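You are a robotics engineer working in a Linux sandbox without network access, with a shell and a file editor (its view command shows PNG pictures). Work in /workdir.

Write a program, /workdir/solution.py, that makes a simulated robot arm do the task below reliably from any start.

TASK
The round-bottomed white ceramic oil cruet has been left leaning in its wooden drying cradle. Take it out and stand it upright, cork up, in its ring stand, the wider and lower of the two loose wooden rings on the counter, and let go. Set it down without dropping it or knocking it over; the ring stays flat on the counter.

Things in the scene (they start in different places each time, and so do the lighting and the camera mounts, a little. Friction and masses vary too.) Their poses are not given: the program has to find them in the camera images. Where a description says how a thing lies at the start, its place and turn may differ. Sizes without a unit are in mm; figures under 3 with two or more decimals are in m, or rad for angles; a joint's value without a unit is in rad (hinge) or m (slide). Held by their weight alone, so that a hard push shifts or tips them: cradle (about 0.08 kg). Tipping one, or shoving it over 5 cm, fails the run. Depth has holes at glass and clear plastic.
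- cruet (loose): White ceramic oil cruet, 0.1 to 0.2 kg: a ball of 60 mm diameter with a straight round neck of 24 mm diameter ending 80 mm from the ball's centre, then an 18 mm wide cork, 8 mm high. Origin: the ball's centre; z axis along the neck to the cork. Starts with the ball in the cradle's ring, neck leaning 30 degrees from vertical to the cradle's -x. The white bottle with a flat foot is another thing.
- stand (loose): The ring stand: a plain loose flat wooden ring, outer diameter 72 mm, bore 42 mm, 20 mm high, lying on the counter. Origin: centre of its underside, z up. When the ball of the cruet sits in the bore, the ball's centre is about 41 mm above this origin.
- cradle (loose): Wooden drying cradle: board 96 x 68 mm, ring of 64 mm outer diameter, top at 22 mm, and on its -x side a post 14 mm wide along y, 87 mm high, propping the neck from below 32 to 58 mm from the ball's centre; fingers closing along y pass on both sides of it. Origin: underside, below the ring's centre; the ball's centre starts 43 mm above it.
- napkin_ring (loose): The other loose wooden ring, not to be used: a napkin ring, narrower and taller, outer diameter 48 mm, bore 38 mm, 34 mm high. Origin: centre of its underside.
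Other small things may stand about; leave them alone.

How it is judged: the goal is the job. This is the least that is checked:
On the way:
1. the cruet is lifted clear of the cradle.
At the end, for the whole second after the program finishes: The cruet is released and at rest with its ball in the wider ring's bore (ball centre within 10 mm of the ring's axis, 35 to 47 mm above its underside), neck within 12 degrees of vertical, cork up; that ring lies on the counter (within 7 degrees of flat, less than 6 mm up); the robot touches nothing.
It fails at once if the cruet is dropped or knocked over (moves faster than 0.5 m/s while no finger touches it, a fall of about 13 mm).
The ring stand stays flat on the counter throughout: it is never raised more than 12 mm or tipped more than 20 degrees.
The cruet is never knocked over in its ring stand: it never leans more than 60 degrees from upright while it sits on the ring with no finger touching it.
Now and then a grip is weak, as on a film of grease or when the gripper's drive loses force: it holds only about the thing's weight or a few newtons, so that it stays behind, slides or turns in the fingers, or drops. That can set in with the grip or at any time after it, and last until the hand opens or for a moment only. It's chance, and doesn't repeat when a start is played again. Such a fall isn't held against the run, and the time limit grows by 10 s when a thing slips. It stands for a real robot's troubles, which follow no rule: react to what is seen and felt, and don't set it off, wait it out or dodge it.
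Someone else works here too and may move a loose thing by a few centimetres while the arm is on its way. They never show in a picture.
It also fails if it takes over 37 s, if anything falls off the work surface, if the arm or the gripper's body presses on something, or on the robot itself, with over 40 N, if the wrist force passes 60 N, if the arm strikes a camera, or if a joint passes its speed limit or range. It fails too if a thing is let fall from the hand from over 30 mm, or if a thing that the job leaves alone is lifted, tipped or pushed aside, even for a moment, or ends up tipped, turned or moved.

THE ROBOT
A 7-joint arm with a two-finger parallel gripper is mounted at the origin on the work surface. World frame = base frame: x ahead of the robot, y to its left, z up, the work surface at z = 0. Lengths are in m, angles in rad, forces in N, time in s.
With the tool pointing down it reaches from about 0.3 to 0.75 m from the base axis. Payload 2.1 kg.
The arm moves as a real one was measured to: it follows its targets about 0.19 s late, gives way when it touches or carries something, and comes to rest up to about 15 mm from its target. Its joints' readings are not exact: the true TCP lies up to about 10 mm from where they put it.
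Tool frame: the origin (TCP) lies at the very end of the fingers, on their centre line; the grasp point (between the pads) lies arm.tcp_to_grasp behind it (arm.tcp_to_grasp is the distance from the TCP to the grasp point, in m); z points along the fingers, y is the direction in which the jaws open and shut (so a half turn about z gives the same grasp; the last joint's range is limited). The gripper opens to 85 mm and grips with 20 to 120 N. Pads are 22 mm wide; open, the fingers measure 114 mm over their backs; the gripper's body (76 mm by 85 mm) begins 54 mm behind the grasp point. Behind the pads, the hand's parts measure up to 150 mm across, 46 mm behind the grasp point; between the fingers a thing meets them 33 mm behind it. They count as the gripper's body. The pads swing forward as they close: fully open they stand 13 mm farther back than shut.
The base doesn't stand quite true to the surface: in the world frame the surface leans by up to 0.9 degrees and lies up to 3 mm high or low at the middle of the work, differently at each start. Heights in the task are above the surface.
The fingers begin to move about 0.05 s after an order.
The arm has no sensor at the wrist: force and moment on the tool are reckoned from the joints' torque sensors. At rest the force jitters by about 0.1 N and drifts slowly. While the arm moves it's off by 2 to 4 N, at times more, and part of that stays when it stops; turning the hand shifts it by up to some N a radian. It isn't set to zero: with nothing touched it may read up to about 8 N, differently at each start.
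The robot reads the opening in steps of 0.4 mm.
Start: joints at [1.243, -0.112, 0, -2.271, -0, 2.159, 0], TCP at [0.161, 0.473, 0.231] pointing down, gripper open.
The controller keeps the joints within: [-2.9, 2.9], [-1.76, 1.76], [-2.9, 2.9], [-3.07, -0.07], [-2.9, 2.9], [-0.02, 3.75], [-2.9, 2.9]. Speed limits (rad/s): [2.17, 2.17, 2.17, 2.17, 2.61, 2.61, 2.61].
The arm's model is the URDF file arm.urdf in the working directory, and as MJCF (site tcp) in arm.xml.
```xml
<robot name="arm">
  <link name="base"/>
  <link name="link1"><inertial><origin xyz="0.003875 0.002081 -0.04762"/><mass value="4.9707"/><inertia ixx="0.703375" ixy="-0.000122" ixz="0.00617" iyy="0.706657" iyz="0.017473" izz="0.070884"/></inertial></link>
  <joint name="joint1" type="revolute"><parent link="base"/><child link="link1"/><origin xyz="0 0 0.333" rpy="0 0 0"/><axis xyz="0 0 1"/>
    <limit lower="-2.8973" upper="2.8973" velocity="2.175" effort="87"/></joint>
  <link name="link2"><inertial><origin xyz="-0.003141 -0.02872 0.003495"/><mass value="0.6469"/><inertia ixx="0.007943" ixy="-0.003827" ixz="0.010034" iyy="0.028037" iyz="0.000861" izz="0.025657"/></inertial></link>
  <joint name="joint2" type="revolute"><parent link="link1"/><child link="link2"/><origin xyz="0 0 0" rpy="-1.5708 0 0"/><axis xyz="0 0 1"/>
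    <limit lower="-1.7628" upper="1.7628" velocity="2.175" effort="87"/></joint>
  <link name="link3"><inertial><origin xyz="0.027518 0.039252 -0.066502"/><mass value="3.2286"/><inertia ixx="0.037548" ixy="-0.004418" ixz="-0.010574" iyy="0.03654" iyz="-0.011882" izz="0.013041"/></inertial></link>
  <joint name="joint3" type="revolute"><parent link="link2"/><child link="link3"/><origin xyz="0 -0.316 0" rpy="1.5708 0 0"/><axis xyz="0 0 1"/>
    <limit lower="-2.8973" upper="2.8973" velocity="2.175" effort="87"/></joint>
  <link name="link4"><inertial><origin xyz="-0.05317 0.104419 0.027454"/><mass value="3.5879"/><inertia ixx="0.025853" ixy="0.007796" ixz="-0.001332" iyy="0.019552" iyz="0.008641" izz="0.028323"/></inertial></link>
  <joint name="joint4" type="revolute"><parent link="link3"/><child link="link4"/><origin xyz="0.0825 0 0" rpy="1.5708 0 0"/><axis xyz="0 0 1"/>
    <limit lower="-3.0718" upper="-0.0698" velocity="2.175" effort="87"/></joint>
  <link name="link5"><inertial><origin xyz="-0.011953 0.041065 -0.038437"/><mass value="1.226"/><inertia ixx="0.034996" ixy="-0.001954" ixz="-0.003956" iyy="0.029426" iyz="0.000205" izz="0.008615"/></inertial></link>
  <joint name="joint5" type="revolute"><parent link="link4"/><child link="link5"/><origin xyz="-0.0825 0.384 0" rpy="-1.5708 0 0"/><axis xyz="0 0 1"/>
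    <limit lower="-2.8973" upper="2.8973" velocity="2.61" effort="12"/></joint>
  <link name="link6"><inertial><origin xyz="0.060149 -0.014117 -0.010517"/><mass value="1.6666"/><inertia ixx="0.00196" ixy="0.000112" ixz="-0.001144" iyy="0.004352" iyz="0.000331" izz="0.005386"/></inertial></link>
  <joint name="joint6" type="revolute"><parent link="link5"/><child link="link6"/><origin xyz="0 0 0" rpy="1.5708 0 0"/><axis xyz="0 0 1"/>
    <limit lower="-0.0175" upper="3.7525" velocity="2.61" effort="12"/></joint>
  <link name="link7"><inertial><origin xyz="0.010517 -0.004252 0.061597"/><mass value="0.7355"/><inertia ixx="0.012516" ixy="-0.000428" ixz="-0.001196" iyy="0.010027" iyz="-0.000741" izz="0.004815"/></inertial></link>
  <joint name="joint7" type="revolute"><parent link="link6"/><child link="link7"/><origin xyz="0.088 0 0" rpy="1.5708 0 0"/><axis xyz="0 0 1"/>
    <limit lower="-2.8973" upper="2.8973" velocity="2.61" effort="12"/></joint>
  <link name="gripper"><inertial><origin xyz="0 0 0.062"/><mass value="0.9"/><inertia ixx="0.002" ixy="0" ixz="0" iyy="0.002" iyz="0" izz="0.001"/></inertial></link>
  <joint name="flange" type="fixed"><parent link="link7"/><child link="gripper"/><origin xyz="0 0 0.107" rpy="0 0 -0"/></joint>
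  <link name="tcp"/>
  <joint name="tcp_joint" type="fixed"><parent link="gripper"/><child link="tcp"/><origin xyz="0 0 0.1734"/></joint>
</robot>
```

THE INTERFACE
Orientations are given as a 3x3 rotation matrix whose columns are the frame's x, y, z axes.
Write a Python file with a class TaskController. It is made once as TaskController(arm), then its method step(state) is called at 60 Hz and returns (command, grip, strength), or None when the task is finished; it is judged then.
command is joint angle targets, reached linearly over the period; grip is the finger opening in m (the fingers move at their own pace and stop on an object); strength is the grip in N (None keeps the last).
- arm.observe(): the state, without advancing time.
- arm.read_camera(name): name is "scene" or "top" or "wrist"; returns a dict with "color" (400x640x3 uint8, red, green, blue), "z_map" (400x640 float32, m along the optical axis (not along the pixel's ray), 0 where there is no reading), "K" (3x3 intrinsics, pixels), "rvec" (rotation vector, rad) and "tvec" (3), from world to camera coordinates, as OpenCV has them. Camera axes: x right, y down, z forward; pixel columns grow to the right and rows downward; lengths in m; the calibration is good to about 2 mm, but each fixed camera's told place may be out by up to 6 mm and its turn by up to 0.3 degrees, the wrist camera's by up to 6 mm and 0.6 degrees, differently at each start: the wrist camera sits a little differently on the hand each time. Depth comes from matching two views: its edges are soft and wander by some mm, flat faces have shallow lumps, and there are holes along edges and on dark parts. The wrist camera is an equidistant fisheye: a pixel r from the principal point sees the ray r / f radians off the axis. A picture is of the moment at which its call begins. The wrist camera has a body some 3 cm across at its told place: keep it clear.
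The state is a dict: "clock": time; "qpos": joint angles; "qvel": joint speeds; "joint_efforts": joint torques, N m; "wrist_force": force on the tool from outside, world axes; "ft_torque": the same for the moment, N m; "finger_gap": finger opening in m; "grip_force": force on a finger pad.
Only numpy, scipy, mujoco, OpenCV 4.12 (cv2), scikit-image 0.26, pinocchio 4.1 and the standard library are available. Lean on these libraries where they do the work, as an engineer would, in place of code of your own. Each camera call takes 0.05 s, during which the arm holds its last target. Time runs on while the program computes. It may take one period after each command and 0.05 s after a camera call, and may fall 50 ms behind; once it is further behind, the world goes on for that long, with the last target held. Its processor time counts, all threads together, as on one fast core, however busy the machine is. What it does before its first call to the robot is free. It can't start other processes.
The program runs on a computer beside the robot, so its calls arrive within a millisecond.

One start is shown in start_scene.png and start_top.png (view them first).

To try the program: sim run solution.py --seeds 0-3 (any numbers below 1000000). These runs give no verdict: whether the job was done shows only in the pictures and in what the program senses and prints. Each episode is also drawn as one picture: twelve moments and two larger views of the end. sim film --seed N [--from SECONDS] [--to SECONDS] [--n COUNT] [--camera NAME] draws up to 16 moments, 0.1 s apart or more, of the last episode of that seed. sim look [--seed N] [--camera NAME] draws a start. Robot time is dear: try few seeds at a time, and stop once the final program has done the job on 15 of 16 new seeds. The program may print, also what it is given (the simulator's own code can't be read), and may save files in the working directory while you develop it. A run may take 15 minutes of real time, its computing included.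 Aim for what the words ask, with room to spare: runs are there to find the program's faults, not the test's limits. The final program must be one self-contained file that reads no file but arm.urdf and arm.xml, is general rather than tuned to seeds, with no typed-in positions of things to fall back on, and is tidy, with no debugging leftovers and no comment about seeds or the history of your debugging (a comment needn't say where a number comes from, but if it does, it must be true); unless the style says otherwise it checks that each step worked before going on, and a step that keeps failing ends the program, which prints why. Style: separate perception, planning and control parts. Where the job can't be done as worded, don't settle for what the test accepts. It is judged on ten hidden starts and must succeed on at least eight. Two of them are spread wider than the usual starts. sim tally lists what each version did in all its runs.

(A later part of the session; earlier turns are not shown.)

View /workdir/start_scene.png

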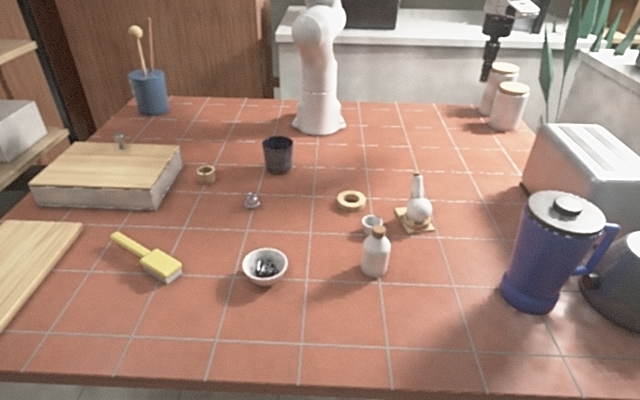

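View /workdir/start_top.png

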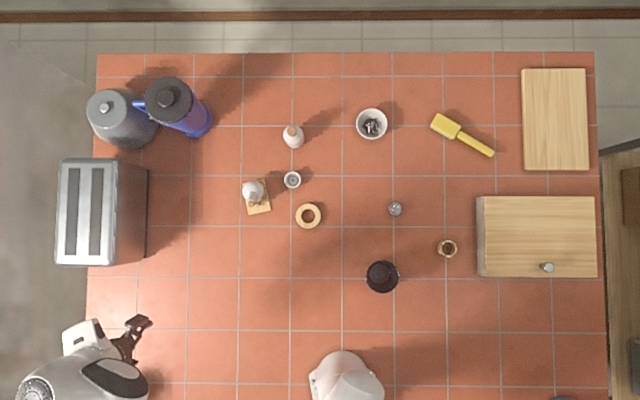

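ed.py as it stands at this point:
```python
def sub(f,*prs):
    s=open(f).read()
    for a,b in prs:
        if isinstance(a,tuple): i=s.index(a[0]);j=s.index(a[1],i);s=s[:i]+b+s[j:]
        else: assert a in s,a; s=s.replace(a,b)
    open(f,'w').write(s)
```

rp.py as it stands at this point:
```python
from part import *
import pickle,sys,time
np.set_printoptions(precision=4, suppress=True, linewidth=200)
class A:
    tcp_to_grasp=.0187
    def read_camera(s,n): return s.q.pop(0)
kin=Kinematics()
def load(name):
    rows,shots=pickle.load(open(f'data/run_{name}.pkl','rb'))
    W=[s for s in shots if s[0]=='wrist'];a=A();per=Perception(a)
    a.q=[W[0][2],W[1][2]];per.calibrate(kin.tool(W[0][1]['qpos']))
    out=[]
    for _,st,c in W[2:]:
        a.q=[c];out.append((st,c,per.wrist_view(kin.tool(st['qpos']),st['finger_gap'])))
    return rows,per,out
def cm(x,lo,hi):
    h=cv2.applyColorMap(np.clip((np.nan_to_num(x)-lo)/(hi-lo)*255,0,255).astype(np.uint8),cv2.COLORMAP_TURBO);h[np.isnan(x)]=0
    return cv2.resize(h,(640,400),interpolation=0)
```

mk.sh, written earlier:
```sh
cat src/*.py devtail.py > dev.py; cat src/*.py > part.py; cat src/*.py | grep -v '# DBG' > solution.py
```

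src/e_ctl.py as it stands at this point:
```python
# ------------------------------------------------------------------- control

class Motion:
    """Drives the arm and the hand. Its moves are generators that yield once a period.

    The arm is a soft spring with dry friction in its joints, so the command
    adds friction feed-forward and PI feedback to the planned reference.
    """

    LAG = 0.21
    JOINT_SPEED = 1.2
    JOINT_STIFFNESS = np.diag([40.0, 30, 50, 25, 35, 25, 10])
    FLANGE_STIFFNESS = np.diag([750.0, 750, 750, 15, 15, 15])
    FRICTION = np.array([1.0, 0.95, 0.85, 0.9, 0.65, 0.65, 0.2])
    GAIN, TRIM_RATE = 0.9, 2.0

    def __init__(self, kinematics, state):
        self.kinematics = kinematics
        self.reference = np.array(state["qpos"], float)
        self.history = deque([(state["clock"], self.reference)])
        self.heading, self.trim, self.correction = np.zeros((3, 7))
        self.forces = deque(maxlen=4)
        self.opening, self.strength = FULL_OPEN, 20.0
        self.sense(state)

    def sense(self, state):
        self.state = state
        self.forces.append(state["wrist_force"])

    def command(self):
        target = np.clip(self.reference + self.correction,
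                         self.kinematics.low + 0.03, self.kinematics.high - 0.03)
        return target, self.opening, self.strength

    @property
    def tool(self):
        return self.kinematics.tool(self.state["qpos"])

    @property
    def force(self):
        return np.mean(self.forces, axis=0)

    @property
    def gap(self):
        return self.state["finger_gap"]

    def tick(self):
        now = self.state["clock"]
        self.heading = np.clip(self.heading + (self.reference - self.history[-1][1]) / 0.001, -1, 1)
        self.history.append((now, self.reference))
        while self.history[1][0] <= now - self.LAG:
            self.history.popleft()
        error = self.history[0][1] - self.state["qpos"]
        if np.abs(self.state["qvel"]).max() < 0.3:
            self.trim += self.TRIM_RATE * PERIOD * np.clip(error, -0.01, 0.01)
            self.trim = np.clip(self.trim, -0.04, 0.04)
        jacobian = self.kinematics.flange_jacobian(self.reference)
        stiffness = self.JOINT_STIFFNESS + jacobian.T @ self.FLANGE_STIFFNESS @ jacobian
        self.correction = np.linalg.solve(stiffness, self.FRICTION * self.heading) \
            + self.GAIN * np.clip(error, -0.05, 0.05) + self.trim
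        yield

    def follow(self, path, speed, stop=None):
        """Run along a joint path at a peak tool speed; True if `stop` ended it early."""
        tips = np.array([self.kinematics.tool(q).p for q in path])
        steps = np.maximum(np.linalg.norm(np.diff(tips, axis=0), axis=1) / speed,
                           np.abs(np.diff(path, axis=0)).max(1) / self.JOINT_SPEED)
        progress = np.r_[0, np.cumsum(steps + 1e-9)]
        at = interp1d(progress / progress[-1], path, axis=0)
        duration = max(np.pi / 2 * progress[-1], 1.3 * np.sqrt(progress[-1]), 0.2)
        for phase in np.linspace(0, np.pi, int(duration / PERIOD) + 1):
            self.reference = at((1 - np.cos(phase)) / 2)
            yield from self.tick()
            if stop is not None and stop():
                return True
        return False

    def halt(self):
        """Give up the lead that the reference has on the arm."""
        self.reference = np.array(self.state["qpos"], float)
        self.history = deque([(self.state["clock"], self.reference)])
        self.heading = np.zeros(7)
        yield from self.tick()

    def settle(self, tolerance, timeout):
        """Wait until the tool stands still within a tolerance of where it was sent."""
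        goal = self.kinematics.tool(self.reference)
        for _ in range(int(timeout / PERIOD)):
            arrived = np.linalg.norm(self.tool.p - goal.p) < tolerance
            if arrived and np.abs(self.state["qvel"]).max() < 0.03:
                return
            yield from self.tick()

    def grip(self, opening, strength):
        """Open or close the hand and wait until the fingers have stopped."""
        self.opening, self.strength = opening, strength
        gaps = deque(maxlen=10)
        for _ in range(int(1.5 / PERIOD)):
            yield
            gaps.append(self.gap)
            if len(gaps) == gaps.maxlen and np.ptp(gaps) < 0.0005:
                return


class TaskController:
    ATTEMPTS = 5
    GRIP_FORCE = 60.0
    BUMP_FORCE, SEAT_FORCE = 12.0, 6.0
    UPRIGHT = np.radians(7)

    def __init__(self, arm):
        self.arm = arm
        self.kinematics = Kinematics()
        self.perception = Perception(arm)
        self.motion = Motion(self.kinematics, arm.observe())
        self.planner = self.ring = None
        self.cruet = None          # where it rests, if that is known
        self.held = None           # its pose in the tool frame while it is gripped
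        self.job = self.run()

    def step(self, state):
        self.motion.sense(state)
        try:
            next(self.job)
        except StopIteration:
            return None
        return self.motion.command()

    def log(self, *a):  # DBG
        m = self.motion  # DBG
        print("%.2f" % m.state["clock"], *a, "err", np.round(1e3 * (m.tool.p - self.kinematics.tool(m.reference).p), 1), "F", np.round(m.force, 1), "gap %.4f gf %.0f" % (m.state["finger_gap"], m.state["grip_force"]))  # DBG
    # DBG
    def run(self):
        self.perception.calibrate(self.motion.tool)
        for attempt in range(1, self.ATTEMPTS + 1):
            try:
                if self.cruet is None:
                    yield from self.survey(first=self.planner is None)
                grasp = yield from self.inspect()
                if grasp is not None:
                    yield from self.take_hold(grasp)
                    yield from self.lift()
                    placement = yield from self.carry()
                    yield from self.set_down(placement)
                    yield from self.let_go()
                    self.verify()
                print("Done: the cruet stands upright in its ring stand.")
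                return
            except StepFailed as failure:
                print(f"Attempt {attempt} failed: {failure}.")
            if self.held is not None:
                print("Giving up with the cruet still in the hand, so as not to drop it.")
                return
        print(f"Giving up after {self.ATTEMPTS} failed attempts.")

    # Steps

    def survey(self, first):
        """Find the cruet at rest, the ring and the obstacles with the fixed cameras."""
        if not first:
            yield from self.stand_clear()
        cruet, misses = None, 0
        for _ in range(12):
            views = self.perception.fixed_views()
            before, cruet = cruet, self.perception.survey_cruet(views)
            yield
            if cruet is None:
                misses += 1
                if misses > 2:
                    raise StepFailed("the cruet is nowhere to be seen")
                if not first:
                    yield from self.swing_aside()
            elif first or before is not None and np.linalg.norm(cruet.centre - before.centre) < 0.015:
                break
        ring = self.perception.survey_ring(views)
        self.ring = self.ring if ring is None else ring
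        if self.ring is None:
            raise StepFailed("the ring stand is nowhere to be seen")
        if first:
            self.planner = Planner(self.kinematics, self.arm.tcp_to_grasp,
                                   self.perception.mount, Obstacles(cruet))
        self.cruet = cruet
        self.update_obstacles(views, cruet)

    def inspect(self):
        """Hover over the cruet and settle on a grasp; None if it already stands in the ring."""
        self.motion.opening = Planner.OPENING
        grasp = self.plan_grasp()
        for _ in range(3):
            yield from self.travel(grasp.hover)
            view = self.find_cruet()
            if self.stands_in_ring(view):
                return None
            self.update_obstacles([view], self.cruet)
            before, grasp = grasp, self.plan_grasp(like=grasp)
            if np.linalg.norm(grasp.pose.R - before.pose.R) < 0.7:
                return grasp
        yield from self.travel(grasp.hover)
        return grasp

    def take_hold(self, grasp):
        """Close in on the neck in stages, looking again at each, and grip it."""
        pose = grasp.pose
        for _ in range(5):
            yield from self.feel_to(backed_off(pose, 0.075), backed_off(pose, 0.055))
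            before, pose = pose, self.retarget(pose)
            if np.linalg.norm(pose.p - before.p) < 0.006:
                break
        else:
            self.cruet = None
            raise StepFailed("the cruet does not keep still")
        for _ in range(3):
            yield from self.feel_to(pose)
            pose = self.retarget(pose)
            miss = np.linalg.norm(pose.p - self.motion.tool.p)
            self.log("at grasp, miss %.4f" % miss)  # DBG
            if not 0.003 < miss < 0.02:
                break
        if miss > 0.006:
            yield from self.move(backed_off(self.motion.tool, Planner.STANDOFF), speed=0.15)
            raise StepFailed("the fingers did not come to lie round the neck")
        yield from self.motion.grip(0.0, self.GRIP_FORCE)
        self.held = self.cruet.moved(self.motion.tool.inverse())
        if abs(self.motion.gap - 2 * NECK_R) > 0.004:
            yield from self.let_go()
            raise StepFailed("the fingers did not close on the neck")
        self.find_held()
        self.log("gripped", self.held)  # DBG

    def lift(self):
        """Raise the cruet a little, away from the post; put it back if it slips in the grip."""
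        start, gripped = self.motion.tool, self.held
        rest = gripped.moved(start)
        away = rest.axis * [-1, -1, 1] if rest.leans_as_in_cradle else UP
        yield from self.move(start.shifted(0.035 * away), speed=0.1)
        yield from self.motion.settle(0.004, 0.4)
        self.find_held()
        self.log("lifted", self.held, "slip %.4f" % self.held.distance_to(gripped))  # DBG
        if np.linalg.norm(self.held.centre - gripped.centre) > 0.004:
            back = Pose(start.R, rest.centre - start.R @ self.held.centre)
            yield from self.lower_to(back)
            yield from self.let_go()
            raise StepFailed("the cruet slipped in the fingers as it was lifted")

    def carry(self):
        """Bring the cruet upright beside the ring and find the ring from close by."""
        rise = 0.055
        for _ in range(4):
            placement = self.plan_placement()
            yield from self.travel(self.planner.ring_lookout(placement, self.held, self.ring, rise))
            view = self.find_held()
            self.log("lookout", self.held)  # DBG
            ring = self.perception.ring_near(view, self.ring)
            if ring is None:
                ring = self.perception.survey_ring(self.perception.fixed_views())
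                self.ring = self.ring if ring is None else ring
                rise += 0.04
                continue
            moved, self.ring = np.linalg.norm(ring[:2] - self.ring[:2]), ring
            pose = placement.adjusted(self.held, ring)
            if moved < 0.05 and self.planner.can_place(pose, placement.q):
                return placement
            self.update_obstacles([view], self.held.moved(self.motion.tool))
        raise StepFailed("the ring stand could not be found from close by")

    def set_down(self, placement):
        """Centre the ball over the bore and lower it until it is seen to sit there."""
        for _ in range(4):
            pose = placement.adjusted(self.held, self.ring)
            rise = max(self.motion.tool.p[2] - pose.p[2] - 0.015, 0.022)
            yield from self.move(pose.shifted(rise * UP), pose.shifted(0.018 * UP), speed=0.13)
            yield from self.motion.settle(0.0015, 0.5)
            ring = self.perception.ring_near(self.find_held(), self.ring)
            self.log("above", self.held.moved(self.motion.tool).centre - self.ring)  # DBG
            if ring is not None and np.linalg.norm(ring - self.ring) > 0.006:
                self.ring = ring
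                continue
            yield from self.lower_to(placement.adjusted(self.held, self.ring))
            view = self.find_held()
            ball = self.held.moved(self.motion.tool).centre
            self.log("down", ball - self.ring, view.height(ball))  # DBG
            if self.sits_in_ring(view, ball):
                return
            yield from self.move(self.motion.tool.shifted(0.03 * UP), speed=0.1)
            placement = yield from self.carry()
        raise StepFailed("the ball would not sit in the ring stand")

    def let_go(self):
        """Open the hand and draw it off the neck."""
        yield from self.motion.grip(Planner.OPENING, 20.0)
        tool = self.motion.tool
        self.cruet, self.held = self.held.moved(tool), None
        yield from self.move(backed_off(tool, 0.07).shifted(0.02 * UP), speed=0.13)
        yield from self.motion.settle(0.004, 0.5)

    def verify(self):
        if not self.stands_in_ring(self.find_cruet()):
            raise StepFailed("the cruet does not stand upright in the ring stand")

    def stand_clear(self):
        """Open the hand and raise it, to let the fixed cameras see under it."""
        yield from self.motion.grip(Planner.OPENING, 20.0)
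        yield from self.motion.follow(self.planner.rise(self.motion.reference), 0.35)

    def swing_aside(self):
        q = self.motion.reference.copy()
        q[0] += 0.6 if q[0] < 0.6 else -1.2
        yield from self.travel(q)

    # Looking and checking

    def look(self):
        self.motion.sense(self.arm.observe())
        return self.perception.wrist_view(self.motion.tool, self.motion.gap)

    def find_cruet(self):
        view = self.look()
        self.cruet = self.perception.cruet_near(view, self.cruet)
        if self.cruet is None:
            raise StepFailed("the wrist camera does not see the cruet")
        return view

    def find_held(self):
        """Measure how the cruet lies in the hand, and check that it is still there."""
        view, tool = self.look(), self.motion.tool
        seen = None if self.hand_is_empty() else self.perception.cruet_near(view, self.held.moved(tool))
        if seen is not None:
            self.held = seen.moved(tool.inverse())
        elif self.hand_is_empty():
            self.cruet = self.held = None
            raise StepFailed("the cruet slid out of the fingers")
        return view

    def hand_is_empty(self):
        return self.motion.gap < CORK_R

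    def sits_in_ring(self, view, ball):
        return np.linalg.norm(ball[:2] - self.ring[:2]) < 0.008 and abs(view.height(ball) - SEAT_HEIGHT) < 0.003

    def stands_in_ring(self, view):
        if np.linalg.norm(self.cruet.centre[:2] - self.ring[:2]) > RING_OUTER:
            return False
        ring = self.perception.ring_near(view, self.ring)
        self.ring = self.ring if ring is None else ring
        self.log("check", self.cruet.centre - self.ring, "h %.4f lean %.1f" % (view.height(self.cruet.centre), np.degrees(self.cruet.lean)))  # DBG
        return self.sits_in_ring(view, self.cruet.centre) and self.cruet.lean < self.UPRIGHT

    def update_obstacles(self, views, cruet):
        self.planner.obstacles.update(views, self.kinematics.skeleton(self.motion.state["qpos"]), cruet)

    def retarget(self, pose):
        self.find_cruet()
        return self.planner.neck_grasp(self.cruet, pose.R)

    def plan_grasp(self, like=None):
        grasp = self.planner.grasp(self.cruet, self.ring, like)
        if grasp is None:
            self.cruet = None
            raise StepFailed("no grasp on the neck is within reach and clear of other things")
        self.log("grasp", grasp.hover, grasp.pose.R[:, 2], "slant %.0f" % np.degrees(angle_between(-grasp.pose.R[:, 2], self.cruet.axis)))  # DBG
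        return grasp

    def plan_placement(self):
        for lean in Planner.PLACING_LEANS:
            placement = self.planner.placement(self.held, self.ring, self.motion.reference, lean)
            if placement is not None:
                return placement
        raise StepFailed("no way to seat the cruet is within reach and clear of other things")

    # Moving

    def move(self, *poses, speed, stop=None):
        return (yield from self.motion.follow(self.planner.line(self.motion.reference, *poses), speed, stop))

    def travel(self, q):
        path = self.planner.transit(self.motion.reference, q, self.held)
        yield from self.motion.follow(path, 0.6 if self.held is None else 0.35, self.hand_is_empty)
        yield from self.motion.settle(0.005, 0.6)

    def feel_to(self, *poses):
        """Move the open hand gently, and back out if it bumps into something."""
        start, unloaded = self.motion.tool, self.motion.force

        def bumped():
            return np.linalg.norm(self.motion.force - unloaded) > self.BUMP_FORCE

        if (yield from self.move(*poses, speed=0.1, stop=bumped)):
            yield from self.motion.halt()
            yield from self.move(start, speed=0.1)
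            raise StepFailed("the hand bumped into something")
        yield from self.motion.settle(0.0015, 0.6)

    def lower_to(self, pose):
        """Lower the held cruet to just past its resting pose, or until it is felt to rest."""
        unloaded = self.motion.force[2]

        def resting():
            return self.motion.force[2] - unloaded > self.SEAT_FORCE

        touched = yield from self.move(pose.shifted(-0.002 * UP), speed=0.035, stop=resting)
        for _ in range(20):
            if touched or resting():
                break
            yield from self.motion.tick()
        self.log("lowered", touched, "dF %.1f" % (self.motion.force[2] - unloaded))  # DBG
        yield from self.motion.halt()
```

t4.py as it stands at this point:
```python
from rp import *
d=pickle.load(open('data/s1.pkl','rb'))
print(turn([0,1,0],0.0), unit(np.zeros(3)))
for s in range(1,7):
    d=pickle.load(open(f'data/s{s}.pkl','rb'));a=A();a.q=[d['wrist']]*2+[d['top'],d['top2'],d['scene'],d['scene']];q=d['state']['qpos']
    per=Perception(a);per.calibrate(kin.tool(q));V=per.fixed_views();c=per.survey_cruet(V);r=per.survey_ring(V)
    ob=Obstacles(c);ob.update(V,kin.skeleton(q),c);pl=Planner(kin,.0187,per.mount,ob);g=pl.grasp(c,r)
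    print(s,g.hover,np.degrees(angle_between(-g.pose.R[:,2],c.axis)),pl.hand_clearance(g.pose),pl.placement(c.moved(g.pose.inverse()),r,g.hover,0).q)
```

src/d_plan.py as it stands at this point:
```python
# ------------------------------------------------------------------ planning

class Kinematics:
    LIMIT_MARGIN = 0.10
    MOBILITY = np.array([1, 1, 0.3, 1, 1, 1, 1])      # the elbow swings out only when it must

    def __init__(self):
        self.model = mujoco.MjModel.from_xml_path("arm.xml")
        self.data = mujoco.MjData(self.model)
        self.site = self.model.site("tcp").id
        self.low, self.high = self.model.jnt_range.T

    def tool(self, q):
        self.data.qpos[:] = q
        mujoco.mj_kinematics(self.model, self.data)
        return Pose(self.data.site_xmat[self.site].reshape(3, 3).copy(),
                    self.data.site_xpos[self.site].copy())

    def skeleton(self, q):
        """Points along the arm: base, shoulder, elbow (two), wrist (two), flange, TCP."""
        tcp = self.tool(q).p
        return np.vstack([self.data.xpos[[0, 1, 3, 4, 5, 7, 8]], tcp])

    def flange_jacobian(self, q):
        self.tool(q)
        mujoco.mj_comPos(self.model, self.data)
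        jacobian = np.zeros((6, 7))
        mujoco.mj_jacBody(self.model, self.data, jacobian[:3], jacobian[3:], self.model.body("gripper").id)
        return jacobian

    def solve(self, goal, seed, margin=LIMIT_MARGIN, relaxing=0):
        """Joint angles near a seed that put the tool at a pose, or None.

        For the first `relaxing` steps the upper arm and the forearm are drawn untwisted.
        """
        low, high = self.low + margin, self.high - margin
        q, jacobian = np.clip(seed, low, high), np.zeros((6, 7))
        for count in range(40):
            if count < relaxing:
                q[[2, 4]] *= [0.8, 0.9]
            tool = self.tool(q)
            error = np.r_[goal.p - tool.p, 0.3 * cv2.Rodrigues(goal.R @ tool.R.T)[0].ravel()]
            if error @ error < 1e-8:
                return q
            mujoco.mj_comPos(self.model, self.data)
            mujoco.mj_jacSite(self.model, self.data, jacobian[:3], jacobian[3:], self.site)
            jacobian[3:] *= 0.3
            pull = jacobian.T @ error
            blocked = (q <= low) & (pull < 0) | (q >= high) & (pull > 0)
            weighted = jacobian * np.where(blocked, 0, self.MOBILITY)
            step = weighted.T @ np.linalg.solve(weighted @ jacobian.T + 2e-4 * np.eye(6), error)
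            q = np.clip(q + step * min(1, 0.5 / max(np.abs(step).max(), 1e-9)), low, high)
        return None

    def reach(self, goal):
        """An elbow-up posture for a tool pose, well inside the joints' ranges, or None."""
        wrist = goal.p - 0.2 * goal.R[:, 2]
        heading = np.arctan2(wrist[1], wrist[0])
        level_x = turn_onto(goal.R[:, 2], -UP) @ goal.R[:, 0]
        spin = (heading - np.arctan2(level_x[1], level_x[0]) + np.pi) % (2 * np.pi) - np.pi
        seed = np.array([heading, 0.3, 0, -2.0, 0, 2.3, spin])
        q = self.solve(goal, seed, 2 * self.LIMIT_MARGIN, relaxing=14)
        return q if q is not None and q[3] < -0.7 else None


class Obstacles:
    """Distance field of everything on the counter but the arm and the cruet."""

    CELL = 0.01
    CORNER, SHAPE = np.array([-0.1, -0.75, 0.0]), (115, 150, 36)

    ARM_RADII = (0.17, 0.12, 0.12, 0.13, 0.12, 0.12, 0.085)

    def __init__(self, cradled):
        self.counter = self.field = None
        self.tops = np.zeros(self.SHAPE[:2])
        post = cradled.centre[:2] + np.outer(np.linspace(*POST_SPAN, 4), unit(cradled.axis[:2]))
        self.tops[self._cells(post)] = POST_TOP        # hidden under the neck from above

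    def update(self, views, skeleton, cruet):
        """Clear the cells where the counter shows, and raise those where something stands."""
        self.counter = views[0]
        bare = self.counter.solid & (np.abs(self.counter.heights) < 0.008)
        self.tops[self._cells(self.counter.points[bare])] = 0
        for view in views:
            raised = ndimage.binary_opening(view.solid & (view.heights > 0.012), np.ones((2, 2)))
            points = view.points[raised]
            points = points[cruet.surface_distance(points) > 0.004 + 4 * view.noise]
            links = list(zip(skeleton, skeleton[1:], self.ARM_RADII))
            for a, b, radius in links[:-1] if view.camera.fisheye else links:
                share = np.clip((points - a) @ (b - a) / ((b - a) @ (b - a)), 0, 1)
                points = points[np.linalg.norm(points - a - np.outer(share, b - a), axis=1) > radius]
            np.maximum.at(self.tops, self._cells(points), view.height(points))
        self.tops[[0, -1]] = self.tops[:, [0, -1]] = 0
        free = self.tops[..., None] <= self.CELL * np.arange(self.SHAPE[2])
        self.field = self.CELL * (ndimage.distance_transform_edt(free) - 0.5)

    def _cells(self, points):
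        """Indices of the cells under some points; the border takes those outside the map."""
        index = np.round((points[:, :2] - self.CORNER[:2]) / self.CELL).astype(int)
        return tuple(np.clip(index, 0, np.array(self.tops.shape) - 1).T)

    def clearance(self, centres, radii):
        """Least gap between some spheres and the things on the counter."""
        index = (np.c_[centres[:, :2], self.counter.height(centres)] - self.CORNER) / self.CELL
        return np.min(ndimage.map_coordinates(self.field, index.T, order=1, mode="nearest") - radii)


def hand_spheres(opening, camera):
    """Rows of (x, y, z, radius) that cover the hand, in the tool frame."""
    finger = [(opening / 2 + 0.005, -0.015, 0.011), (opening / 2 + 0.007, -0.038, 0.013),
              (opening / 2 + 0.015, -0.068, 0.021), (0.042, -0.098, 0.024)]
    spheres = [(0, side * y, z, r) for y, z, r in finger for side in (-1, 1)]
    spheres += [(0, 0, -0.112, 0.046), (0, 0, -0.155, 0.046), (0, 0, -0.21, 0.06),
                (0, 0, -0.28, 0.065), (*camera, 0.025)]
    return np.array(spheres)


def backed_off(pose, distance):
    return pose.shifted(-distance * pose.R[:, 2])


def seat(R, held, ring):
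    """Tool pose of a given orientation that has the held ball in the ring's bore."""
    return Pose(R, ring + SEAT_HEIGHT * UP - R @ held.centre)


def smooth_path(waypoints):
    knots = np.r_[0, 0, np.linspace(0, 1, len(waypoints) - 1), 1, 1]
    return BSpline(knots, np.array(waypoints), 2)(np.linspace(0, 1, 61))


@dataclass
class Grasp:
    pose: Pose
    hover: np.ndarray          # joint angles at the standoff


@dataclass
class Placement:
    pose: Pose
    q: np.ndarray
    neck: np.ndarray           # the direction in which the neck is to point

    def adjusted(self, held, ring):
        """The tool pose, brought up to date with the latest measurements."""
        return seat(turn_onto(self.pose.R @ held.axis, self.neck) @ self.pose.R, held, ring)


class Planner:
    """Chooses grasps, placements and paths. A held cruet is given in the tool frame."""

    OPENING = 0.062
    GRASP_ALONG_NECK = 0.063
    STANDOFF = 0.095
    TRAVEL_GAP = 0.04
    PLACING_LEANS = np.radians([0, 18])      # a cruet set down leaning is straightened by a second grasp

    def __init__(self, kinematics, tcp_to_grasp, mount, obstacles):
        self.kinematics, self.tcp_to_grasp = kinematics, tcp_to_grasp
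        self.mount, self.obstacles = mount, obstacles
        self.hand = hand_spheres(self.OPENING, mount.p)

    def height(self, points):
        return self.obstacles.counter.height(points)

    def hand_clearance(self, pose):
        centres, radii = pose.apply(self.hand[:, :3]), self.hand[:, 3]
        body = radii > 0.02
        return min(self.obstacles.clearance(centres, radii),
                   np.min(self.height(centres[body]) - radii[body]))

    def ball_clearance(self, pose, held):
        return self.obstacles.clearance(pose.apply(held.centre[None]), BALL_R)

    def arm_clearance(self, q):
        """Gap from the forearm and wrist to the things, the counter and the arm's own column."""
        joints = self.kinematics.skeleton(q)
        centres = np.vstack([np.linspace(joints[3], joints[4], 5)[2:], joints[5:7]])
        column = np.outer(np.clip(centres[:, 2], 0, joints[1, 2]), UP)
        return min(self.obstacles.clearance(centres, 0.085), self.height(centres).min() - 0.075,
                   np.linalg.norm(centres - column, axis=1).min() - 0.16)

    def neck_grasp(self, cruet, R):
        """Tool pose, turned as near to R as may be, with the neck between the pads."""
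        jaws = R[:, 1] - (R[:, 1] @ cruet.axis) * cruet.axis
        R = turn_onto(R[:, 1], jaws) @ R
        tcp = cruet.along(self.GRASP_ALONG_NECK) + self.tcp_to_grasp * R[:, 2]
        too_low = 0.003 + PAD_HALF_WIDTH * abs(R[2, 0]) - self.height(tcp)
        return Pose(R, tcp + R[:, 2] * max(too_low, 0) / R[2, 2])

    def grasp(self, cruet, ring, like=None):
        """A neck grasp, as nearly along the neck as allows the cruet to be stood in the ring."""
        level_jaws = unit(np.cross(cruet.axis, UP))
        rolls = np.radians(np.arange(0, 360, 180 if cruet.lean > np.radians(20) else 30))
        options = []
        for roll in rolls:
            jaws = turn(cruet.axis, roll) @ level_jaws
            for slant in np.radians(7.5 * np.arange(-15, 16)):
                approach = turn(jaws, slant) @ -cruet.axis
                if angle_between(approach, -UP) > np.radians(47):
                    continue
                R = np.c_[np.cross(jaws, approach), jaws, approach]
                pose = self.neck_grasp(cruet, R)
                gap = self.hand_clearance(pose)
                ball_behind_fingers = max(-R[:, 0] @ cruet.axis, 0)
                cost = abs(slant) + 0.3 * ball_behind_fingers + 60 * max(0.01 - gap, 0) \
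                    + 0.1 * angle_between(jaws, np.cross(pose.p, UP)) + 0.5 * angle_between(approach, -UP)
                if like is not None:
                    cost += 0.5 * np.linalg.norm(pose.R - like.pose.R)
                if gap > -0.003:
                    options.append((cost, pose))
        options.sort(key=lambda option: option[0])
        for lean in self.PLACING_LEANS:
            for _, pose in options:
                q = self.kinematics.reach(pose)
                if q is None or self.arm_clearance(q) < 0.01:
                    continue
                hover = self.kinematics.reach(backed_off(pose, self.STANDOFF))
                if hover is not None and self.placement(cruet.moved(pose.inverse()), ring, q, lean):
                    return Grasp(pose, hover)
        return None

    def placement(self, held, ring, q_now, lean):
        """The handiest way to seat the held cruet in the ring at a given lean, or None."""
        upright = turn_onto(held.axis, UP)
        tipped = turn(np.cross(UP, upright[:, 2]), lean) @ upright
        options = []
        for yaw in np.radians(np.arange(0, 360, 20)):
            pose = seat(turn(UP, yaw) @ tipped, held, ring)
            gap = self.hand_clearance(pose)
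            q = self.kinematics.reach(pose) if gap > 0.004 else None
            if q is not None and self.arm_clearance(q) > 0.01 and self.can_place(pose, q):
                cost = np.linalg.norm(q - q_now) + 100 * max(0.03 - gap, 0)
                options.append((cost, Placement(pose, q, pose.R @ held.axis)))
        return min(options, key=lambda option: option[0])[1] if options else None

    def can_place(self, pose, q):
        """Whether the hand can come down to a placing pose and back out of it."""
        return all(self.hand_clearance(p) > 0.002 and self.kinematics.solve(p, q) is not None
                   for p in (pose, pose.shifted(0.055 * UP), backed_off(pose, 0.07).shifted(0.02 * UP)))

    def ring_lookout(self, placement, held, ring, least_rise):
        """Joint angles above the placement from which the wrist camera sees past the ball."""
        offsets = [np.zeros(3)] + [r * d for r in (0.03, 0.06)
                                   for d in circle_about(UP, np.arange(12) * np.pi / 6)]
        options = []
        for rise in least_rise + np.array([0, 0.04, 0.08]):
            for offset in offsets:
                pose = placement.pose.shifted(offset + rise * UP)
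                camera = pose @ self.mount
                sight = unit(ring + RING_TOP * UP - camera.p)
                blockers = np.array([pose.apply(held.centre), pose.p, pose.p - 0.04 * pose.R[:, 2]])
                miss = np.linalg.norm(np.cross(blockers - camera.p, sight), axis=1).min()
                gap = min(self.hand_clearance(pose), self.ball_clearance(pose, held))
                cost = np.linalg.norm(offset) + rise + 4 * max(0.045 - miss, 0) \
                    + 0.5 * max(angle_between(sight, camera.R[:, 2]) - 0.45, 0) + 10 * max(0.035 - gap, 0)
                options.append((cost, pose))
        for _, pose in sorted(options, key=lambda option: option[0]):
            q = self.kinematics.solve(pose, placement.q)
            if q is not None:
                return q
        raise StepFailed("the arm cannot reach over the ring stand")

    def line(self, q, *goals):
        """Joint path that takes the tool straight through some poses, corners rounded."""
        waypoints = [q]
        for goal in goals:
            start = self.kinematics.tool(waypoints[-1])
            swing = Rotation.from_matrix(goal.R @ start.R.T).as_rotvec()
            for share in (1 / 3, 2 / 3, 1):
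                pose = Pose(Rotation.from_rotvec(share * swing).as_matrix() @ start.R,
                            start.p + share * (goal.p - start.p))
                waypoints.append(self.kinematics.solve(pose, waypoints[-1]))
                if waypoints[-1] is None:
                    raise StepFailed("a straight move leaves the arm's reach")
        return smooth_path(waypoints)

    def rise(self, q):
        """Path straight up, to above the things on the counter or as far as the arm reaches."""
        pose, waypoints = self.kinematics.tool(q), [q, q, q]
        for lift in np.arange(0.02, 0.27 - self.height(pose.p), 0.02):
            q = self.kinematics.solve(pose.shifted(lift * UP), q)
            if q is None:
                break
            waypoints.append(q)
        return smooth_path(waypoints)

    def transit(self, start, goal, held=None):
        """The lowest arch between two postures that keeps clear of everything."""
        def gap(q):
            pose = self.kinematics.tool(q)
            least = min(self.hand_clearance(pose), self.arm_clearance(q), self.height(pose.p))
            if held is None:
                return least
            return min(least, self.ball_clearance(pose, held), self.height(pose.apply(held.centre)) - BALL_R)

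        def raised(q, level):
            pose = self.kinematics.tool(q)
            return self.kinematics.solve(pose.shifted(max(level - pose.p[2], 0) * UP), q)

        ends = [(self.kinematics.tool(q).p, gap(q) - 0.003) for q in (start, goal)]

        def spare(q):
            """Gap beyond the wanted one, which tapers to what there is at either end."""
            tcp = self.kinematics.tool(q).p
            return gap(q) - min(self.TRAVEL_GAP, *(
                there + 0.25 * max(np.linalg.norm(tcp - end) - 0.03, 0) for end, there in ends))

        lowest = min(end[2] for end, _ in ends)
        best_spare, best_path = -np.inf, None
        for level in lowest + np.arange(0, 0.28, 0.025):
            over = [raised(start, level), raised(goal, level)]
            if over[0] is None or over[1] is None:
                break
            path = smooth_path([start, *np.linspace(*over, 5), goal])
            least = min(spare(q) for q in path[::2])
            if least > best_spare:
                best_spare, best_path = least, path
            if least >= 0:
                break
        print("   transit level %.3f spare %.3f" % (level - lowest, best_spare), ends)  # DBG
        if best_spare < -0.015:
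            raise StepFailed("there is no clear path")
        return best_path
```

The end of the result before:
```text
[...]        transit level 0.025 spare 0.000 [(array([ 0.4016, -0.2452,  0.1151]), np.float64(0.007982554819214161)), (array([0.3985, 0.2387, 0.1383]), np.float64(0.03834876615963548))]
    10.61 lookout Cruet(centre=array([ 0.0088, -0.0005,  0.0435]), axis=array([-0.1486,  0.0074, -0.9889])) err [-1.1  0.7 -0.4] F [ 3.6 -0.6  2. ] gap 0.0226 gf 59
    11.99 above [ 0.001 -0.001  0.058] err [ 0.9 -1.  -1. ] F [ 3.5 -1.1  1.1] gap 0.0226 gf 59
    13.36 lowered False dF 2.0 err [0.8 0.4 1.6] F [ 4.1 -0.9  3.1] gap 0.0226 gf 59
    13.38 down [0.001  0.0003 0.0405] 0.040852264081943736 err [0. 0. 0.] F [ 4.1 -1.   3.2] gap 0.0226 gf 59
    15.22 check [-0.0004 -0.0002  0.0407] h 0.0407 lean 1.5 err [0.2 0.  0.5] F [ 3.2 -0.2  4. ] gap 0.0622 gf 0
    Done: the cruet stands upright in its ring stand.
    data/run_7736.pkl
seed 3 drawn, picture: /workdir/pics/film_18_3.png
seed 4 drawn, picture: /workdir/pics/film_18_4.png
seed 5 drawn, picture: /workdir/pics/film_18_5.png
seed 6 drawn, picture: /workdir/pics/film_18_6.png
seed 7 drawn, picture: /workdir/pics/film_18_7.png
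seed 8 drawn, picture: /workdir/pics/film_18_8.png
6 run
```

```bash
cd /workdir; python - <<'E'
from ed import sub
sub('src/e_ctl.py',
 ("        if np.linalg.norm(self.held.centre - gripped.centre) > 0.004:","        slip = self.held.centre - gripped.centre\n        if abs(slip @ gripped.axis) > 0.003 or np.linalg.norm(slip) > 0.007:"))
E
sh mk.sh; cat > t5.py <<'E'
from rp import *
import part; part.print=lambda *a,**k:None
rng=np.random.default_rng(0);res=[]
for s in range(1,7):
    d=pickle.load(open(f'data/s{s}.pkl','rb'));a=A();a.q=[d['wrist']]*2+[d['top'],d['top2'],d['scene'],d['scene']];q=d['state']['qpos']
    per=Perception(a);per.calibrate(kin.tool(q));V=per.fixed_views();c=per.survey_cruet(V);r=per.survey_ring(V)
    ob=Obstacles(c);ob.update(V,kin.skeleton(q),c);pl=Planner(kin,.0187,per.mount,ob)
    n=0
    while n<12:
        p=c.centre+(r-c.centre)*rng.uniform()+rng.normal(size=3)*.08;p[2]=V[0].counter_z(p[:2])+.03;az=rng.uniform(-np.pi,np.pi)
        L=Cruet(p,np.array([.974*np.cos(az),.974*np.sin(az),-.225]))
        if ob.clearance(np.array([p,L.along(.08)]),np.array([.03,.012]))<0:continue
        n+=1;t=time.time();g=pl.grasp(L,r);t=time.time()-t;msg='NONE'
        if g:
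            h=L.moved(g.pose.inverse())
            try:
                q0=kin.reach(Pose(np.diag([1,-1,-1.]),np.r_[(c.centre[:2]+r[:2])/2,.27]));pl.transit(q0,g.hover)
                q1=pl.line(g.hover,backed_off(g.pose,.055),g.pose,g.pose.shifted(.035*UP))[-1]
                P=pl.placement(h,r,q1,0) or pl.placement(h,r,q1,.314)
                q2=pl.ring_lookout(P,h,r,.055);path=pl.transit(q1,q2,h);pl.line(q2,P.pose.shifted(.03*UP),P.pose)
                msg='slant %.0f ballx %.3f lean %.0f maxdq %.1f'%(np.degrees(angle_between(-g.pose.R[:,2],L.axis)),h.centre[0],np.degrees(angle_between(P.neck,UP)),abs(q2-q1).max())
            except StepFailed as e: msg='FAIL '+str(e)
        print(s,'r %.2f az %4.0f t %.2f'%(np.hypot(*p[:2]),np.degrees((az-np.arctan2(p[1],p[0])+np.pi)%(2*np.pi)-np.pi),t),msg)
E
OMP_NUM_THREADS=1 python t5.py
```

```text
1 r 0.58 az   87 t 0.03 slant 68 ballx -0.058 lean 0 maxdq 1.8
1 r 0.76 az  131 t 0.03 slant 60 ballx -0.055 lean 0 maxdq 2.3
1 r 0.55 az   38 t 0.01 NONE
1 r 0.51 az  -85 t 0.02 slant 75 ballx -0.061 lean 0 maxdq 2.0
1 r 0.52 az  180 t 0.02 slant 90 ballx 0.063 lean 0 maxdq 1.5
1 r 0.50 az -109 t 0.03 slant 68 ballx -0.058 lean 0 maxdq 2.3
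1 r 0.65 az  -19 t 0.05 slant 90 ballx 0.063 lean 0 maxdq 2.1
1 r 0.52 az   52 t 0.03 slant 68 ballx -0.058 lean 0 maxdq 1.9
1 r 0.69 az   87 t 0.02 slant 82 ballx -0.062 lean 0 maxdq 1.6
1 r 0.45 az -112 t 0.03 slant 90 ballx 0.063 lean 0 maxdq 2.1
1 r 0.59 az   76 t 0.00 NONE
1 r 0.45 az  -44 t 0.03 slant 60 ballx -0.055 lean 0 maxdq 1.9
2 r 0.65 az -148 t 0.00 NONE
2 r 0.73 az  -39 t 0.08 slant 105 ballx 0.061 lean 18 maxdq 2.6
2 r 0.66 az  104 t 0.04 slant 60 ballx -0.055 lean 0 maxdq 1.7
2 r 0.66 az   63 t 0.03 slant 82 ballx -0.062 lean 0 maxdq 3.5
2 r 0.65 az -154 t 0.00 NONE
2 r 0.51 az  124 t 0.04 slant 60 ballx -0.055 lean 0 maxdq 3.0
2 r 0.52 az  136 t 0.04 slant 60 ballx -0.055 lean 0 maxdq 3.0
2 r 0.47 az  154 t 0.04 slant 60 ballx -0.055 lean 0 maxdq 3.2
2 r 0.73 az -162 t 0.02 slant 83 ballx -0.062 lean 0 maxdq 2.5
2 r 0.48 az -144 t 0.02 slant 82 ballx -0.062 lean 0 maxdq 3.3
2 r 0.79 az -119 t 0.04 slant 60 ballx -0.055 lean 0 maxdq 1.5
2 r 0.50 az  149 t 0.04 slant 60 ballx -0.055 lean 0 maxdq 2.9
3 r 0.71 az   90 t 0.01 NONE
3 r 0.37 az  -19 t 0.03 slant 75 ballx -0.061 lean 0 maxdq 2.3
3 r 0.70 az   99 t 0.04 slant 60 ballx -0.055 lean 0 maxdq 1.7
3 r 0.54 az  -84 t 0.00 NONE
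3 r 0.54 az   72 t 0.03 slant 60 ballx -0.055 lean 0 maxdq 1.7
3 r 0.49 az   -1 t 0.03 slant 68 ballx -0.058 lean 0 maxdq 2.3
3 r 0.57 az  166 t 0.00 NONE
3 r 0.55 az    7 t 0.02 slant 90 ballx -0.063 lean 0 maxdq 2.6
3 r 0.57 az -177 t 0.03 slant 82 ballx 0.062 lean 0 maxdq 2.1
3 r 0.49 az -124 t 0.03 slant 68 ballx -0.058 lean 0 maxdq 2.2
3 r 0.53 az    2 t 0.03 slant 75 ballx -0.061 lean 0 maxdq 2.5
3 r 0.59 az  -98 t 0.03 slant 75 ballx -0.061 lean 0 maxdq 1.7
4 r 0.66 az -146 t 0.04 slant 60 ballx -0.055 lean 0 maxdq 2.5
4 r 0.50 az    8 t 0.05 slant 68 ballx -0.058 lean 0 maxdq 2.4
4 r 0.47 az  -96 t 0.04 slant 60 ballx -0.055 lean 0 maxdq 1.9
4 r 0.46 az  -32 t 0.04 slant 60 ballx -0.055 lean 0 maxdq 2.3
4 r 0.70 az   48 t 0.09 slant 98 ballx -0.062 lean 18 maxdq 1.9
4 r 0.60 az  -19 t 0.01 NONE
4 r 0.67 az  -89 t 0.04 slant 82 ballx -0.062 lean 0 maxdq 1.4
4 r 0.62 az  148 t 0.04 slant 60 ballx -0.055 lean 0 maxdq 3.2
4 r 0.58 az   -0 t 0.04 slant 82 ballx -0.062 lean 0 maxdq 2.5
4 r 0.47 az -102 t 0.04 slant 60 ballx -0.055 lean 0 maxdq 1.9
4 r 0.62 az -130 t 0.04 slant 60 ballx -0.055 lean 0 maxdq 2.1
4 r 0.78 az  -17 t 0.08 NONE
5 r 0.39 az  -78 t 0.01 NONE
5 r 0.56 az   83 t 0.04 slant 60 ballx -0.055 lean 0 maxdq 1.7
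5 r 0.62 az  108 t 0.04 slant 60 ballx -0.055 lean 0 maxdq 3.2
5 r 0.50 az  146 t 0.04 slant 60 ballx -0.055 lean 0 maxdq 2.9
5 r 0.47 az   -8 t 0.04 slant 60 ballx -0.055 lean 0 maxdq 2.2
5 r 0.48 az  -64 t 0.04 slant 60 ballx -0.055 lean 0 maxdq 1.8
5 r 0.39 az  -43 t 0.04 slant 60 ballx -0.055 lean 0 maxdq 2.0
5 r 0.42 az   76 t 0.04 slant 60 ballx -0.055 lean 0 maxdq 2.8
5 r 0.52 az  -68 t 0.00 NONE
5 r 0.29 az  -42 t 0.04 slant 60 ballx -0.055 lean 0 maxdq 2.1
5 r 0.54 az   79 t 0.06 slant 90 ballx 0.063 lean 0 maxdq 2.6
5 r 0.53 az   88 t 0.05 slant 90 ballx 0.063 lean 0 maxdq 2.7
6 r 0.75 az  166 t 0.05 slant 68 ballx -0.058 lean 0 maxdq 2.3
6 r 0.57 az  135 t 0.04 slant 60 ballx -0.055 lean 0 maxdq 3.2
6 r 0.70 az -120 t 0.01 NONE
6 r 0.52 az  113 t 0.04 slant 60 ballx -0.055 lean 0 maxdq 2.0
6 r 0.34 az   95 t 0.04 slant 60 ballx -0.055 lean 0 maxdq 3.0
6 r 0.65 az -120 t 0.04 slant 60 ballx -0.055 lean 0 maxdq 1.8
6 r 0.35 az  130 t 0.07 NONE
6 r 0.57 az   -9 t 0.00 NONE
6 r 0.54 az    2 t 0.00 NONE
6 r 0.48 az -101 t 0.04 slant 60 ballx -0.055 lean 0 maxdq 2.0
6 r 0.60 az   89 t 0.04 slant 82 ballx -0.062 lean 0 maxdq 3.6
6 r 0.52 az  109 t 0.04 slant 60 ballx -0.055 lean 0 maxdq 2.0
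```

```bash
cd /workdir; python - <<'E'
from ed import sub
sub('src/d_plan.py',
 ("    OPENING = 0.062\n","    OPENINGS = (0.062, 0.040)                # the narrow one is for tight spots\n"),
 ("        self.hand = hand_spheres(self.OPENING, mount.p)\n","""        self.set_opening(self.OPENINGS[0])

    def set_opening(self, opening):
        self.opening, self.hand = opening, hand_spheres(opening, self.mount.p)
"""),
 ('''    def grasp(self, cruet, ring, like=None):
''','''    def grasp(self, cruet, ring, like=None):
        """A grasp, or None. The hand is planned for at the opening chosen here from now on."""
        for opening in self.OPENINGS:
            self.set_opening(opening)
            grasp = self._best_grasp(cruet, ring, like)
            if grasp is not None:
                return grasp
        return None

    def _best_grasp(self, cruet, ring, like):
'''),("if gap > -0.003:","if gap > 0:"))
sub('src/e_ctl.py',("        self.motion.opening = Planner.OPENING\n",""),("Planner.OPENING","self.planner.opening"),
 ("        self.log(\"grasp\"","        self.motion.opening = self.planner.opening\n        self.log(\"grasp\""))
E
sh mk.sh; OMP_NUM_THREADS=1 python t5.py | grep -c -E "NONE|FAIL"; sim run dev.py --seeds 9-14 > o.txt; grep -E "^seed|peaks|lifted|check|Attempt|Done|Giv|Error|pkl" o.txt| cut -c1-250
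```

```text
13
seed 9: ran (14.5 s, 0.52 s of it while the program computed)
  peaks (forces smoothed over 0.04 s; joint_speed as a share of its limit): {'wrist_N': 2.46, 'joint_speed': 0.47}; upsets: ['stand was moved 22 mm at 7.5 s']
    6.23 lifted Cruet(centre=array([0.0085, 0.0004, 0.0431]), axis=array([-0.1431, -0.0084, -0.9897])) slip 0.0031 err [-1.  -0.1 -0.4] F [-3.6 -2.1 -3.9] gap 0.0226 gf 59
    13.15 check [0.0002 0.0003 0.0409] h 0.0409 lean 0.2 err [ 1.1  0.5 -0.3] F [-4.4 -3.6 -2.2] gap 0.0622 gf 0
    Done: the cruet stands upright in its ring stand.
    data/run_407828.pkl
seed 10: ran (15.37 s, 0.57 s of it while the program computed)
  peaks (forces smoothed over 0.04 s; joint_speed as a share of its limit): {'wrist_N': 2.74, 'joint_speed': 0.46}
    7.53 lifted Cruet(centre=array([0.0087, 0.0004, 0.043 ]), axis=array([-0.1399, -0.0083, -0.9901])) slip 0.0013 err [-1.  -0.  -0.2] F [2.6 7.2 3.6] gap 0.0226 gf 59
    14.03 check [-0.0007 -0.0003  0.041 ] h 0.0410 lean 0.8 err [0.3 0.4 0.3] F [4.4 5.2 4.5] gap 0.0622 gf 0
    Done: the cruet stands upright in its ring stand.
    data/run_34430.pkl
seed 11: ran (23.98 s, 1.33 s of it while the program computed)
  peaks (forces smoothed over 0.04 s; joint_speed as a share of its limit): {'wrist_N': 2.93, 'joint_speed': 0.53}
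    Attempt 1 failed: the cruet slid out of the fingers.
    14.92 lifted Cruet(centre=array([0.0063, 0.0002, 0.0435]), axis=array([-0.1347, -0.0002, -0.9909])) slip 0.0006 err [-0.7  0.5 -0.2] F [-3.9  4.3 -1.9] gap 0.0226 gf 59
    22.63 check [0.0003 0.0007 0.0413] h 0.0412 lean 1.6 err [ 0.7  1.1 -0.7] F [-2.5  2.9 -2.2] gap 0.0622 gf 0
    Done: the cruet stands upright in its ring stand.
    data/run_442464.pkl
seed 12: ran (15.02 s, 0.58 s of it while the program computed)
  peaks (forces smoothed over 0.04 s; joint_speed as a share of its limit): {'wrist_N': 3.32, 'joint_speed': 0.45}
    6.93 lifted Cruet(centre=array([0.0076, 0.0005, 0.0438]), axis=array([-0.1306, -0.0036, -0.9914])) slip 0.0013 err [-0.6  0.1 -0.7] F [ 3.2  5.5 -1.9] gap 0.0226 gf 59
    13.67 check [-0.0004  0.0005  0.0402] h 0.0402 lean 0.5 err [ 0.9 -0.5  0. ] F [ 2.1  5.4 -0.3] gap 0.0622 gf 0
    Done: the cruet stands upright in its ring stand.
    data/run_202776.pkl
seed 13: ran (14.83 s, 0.57 s of it while the program computed)
  peaks (forces smoothed over 0.04 s; joint_speed as a share of its limit): {'wrist_N': 2.79, 'joint_speed': 0.46}; upsets: ['stand was moved 32 mm at 7.5 s']
    6.72 lifted Cruet(centre=array([0.008 , 0.0003, 0.0433]), axis=array([-0.1331, -0.0026, -0.9911])) slip 0.0018 err [-1.1 -0.5 -1.4] F [0.2 9.6 0.3] gap 0.0226 gf 59
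    13.48 check [-0.0009 -0.0003  0.0409] h 0.0409 lean 0.9 err [ 0.4  0.2 -0.1] F [3.  7.1 2.8] gap 0.0622 gf 0
    Done: the cruet stands upright in its ring stand.
    data/run_377782.pkl
seed 14: ran (15.33 s, 0.57 s of it while the program computed)
  peaks (forces smoothed over 0.04 s; joint_speed as a share of its limit): {'wrist_N': 3.38, 'joint_speed': 0.55}
    7.48 lifted Cruet(centre=array([ 0.0058, -0.0002,  0.0435]), axis=array([-0.1049,  0.0046, -0.9945])) slip 0.0007 err [-1.4 -0.3 -1.7] F [ 2.2  1.  -3.2] gap 0.0226 gf 59
    13.98 check [-0.0007  0.0003  0.0414] h 0.0414 lean 0.6 err [ 1.1  0.2 -0.6] F [ 2.2  1.7 -0.7] gap 0.0622 gf 0
    Done: the cruet stands upright in its ring stand.
    data/run_115021.pkl
seed 9 drawn, picture: /workdir/pics/film_24_9.png
seed 10 drawn, picture: /workdir/pics/film_24_10.png
seed 11 drawn, picture: /workdir/pics/film_24_11.png
seed 12 drawn, picture: /workdir/pics/film_24_12.png
seed 13 drawn, picture: /workdir/pics/film_24_13.png
seed 14 drawn, picture: /workdir/pics/film_24_14.png
```

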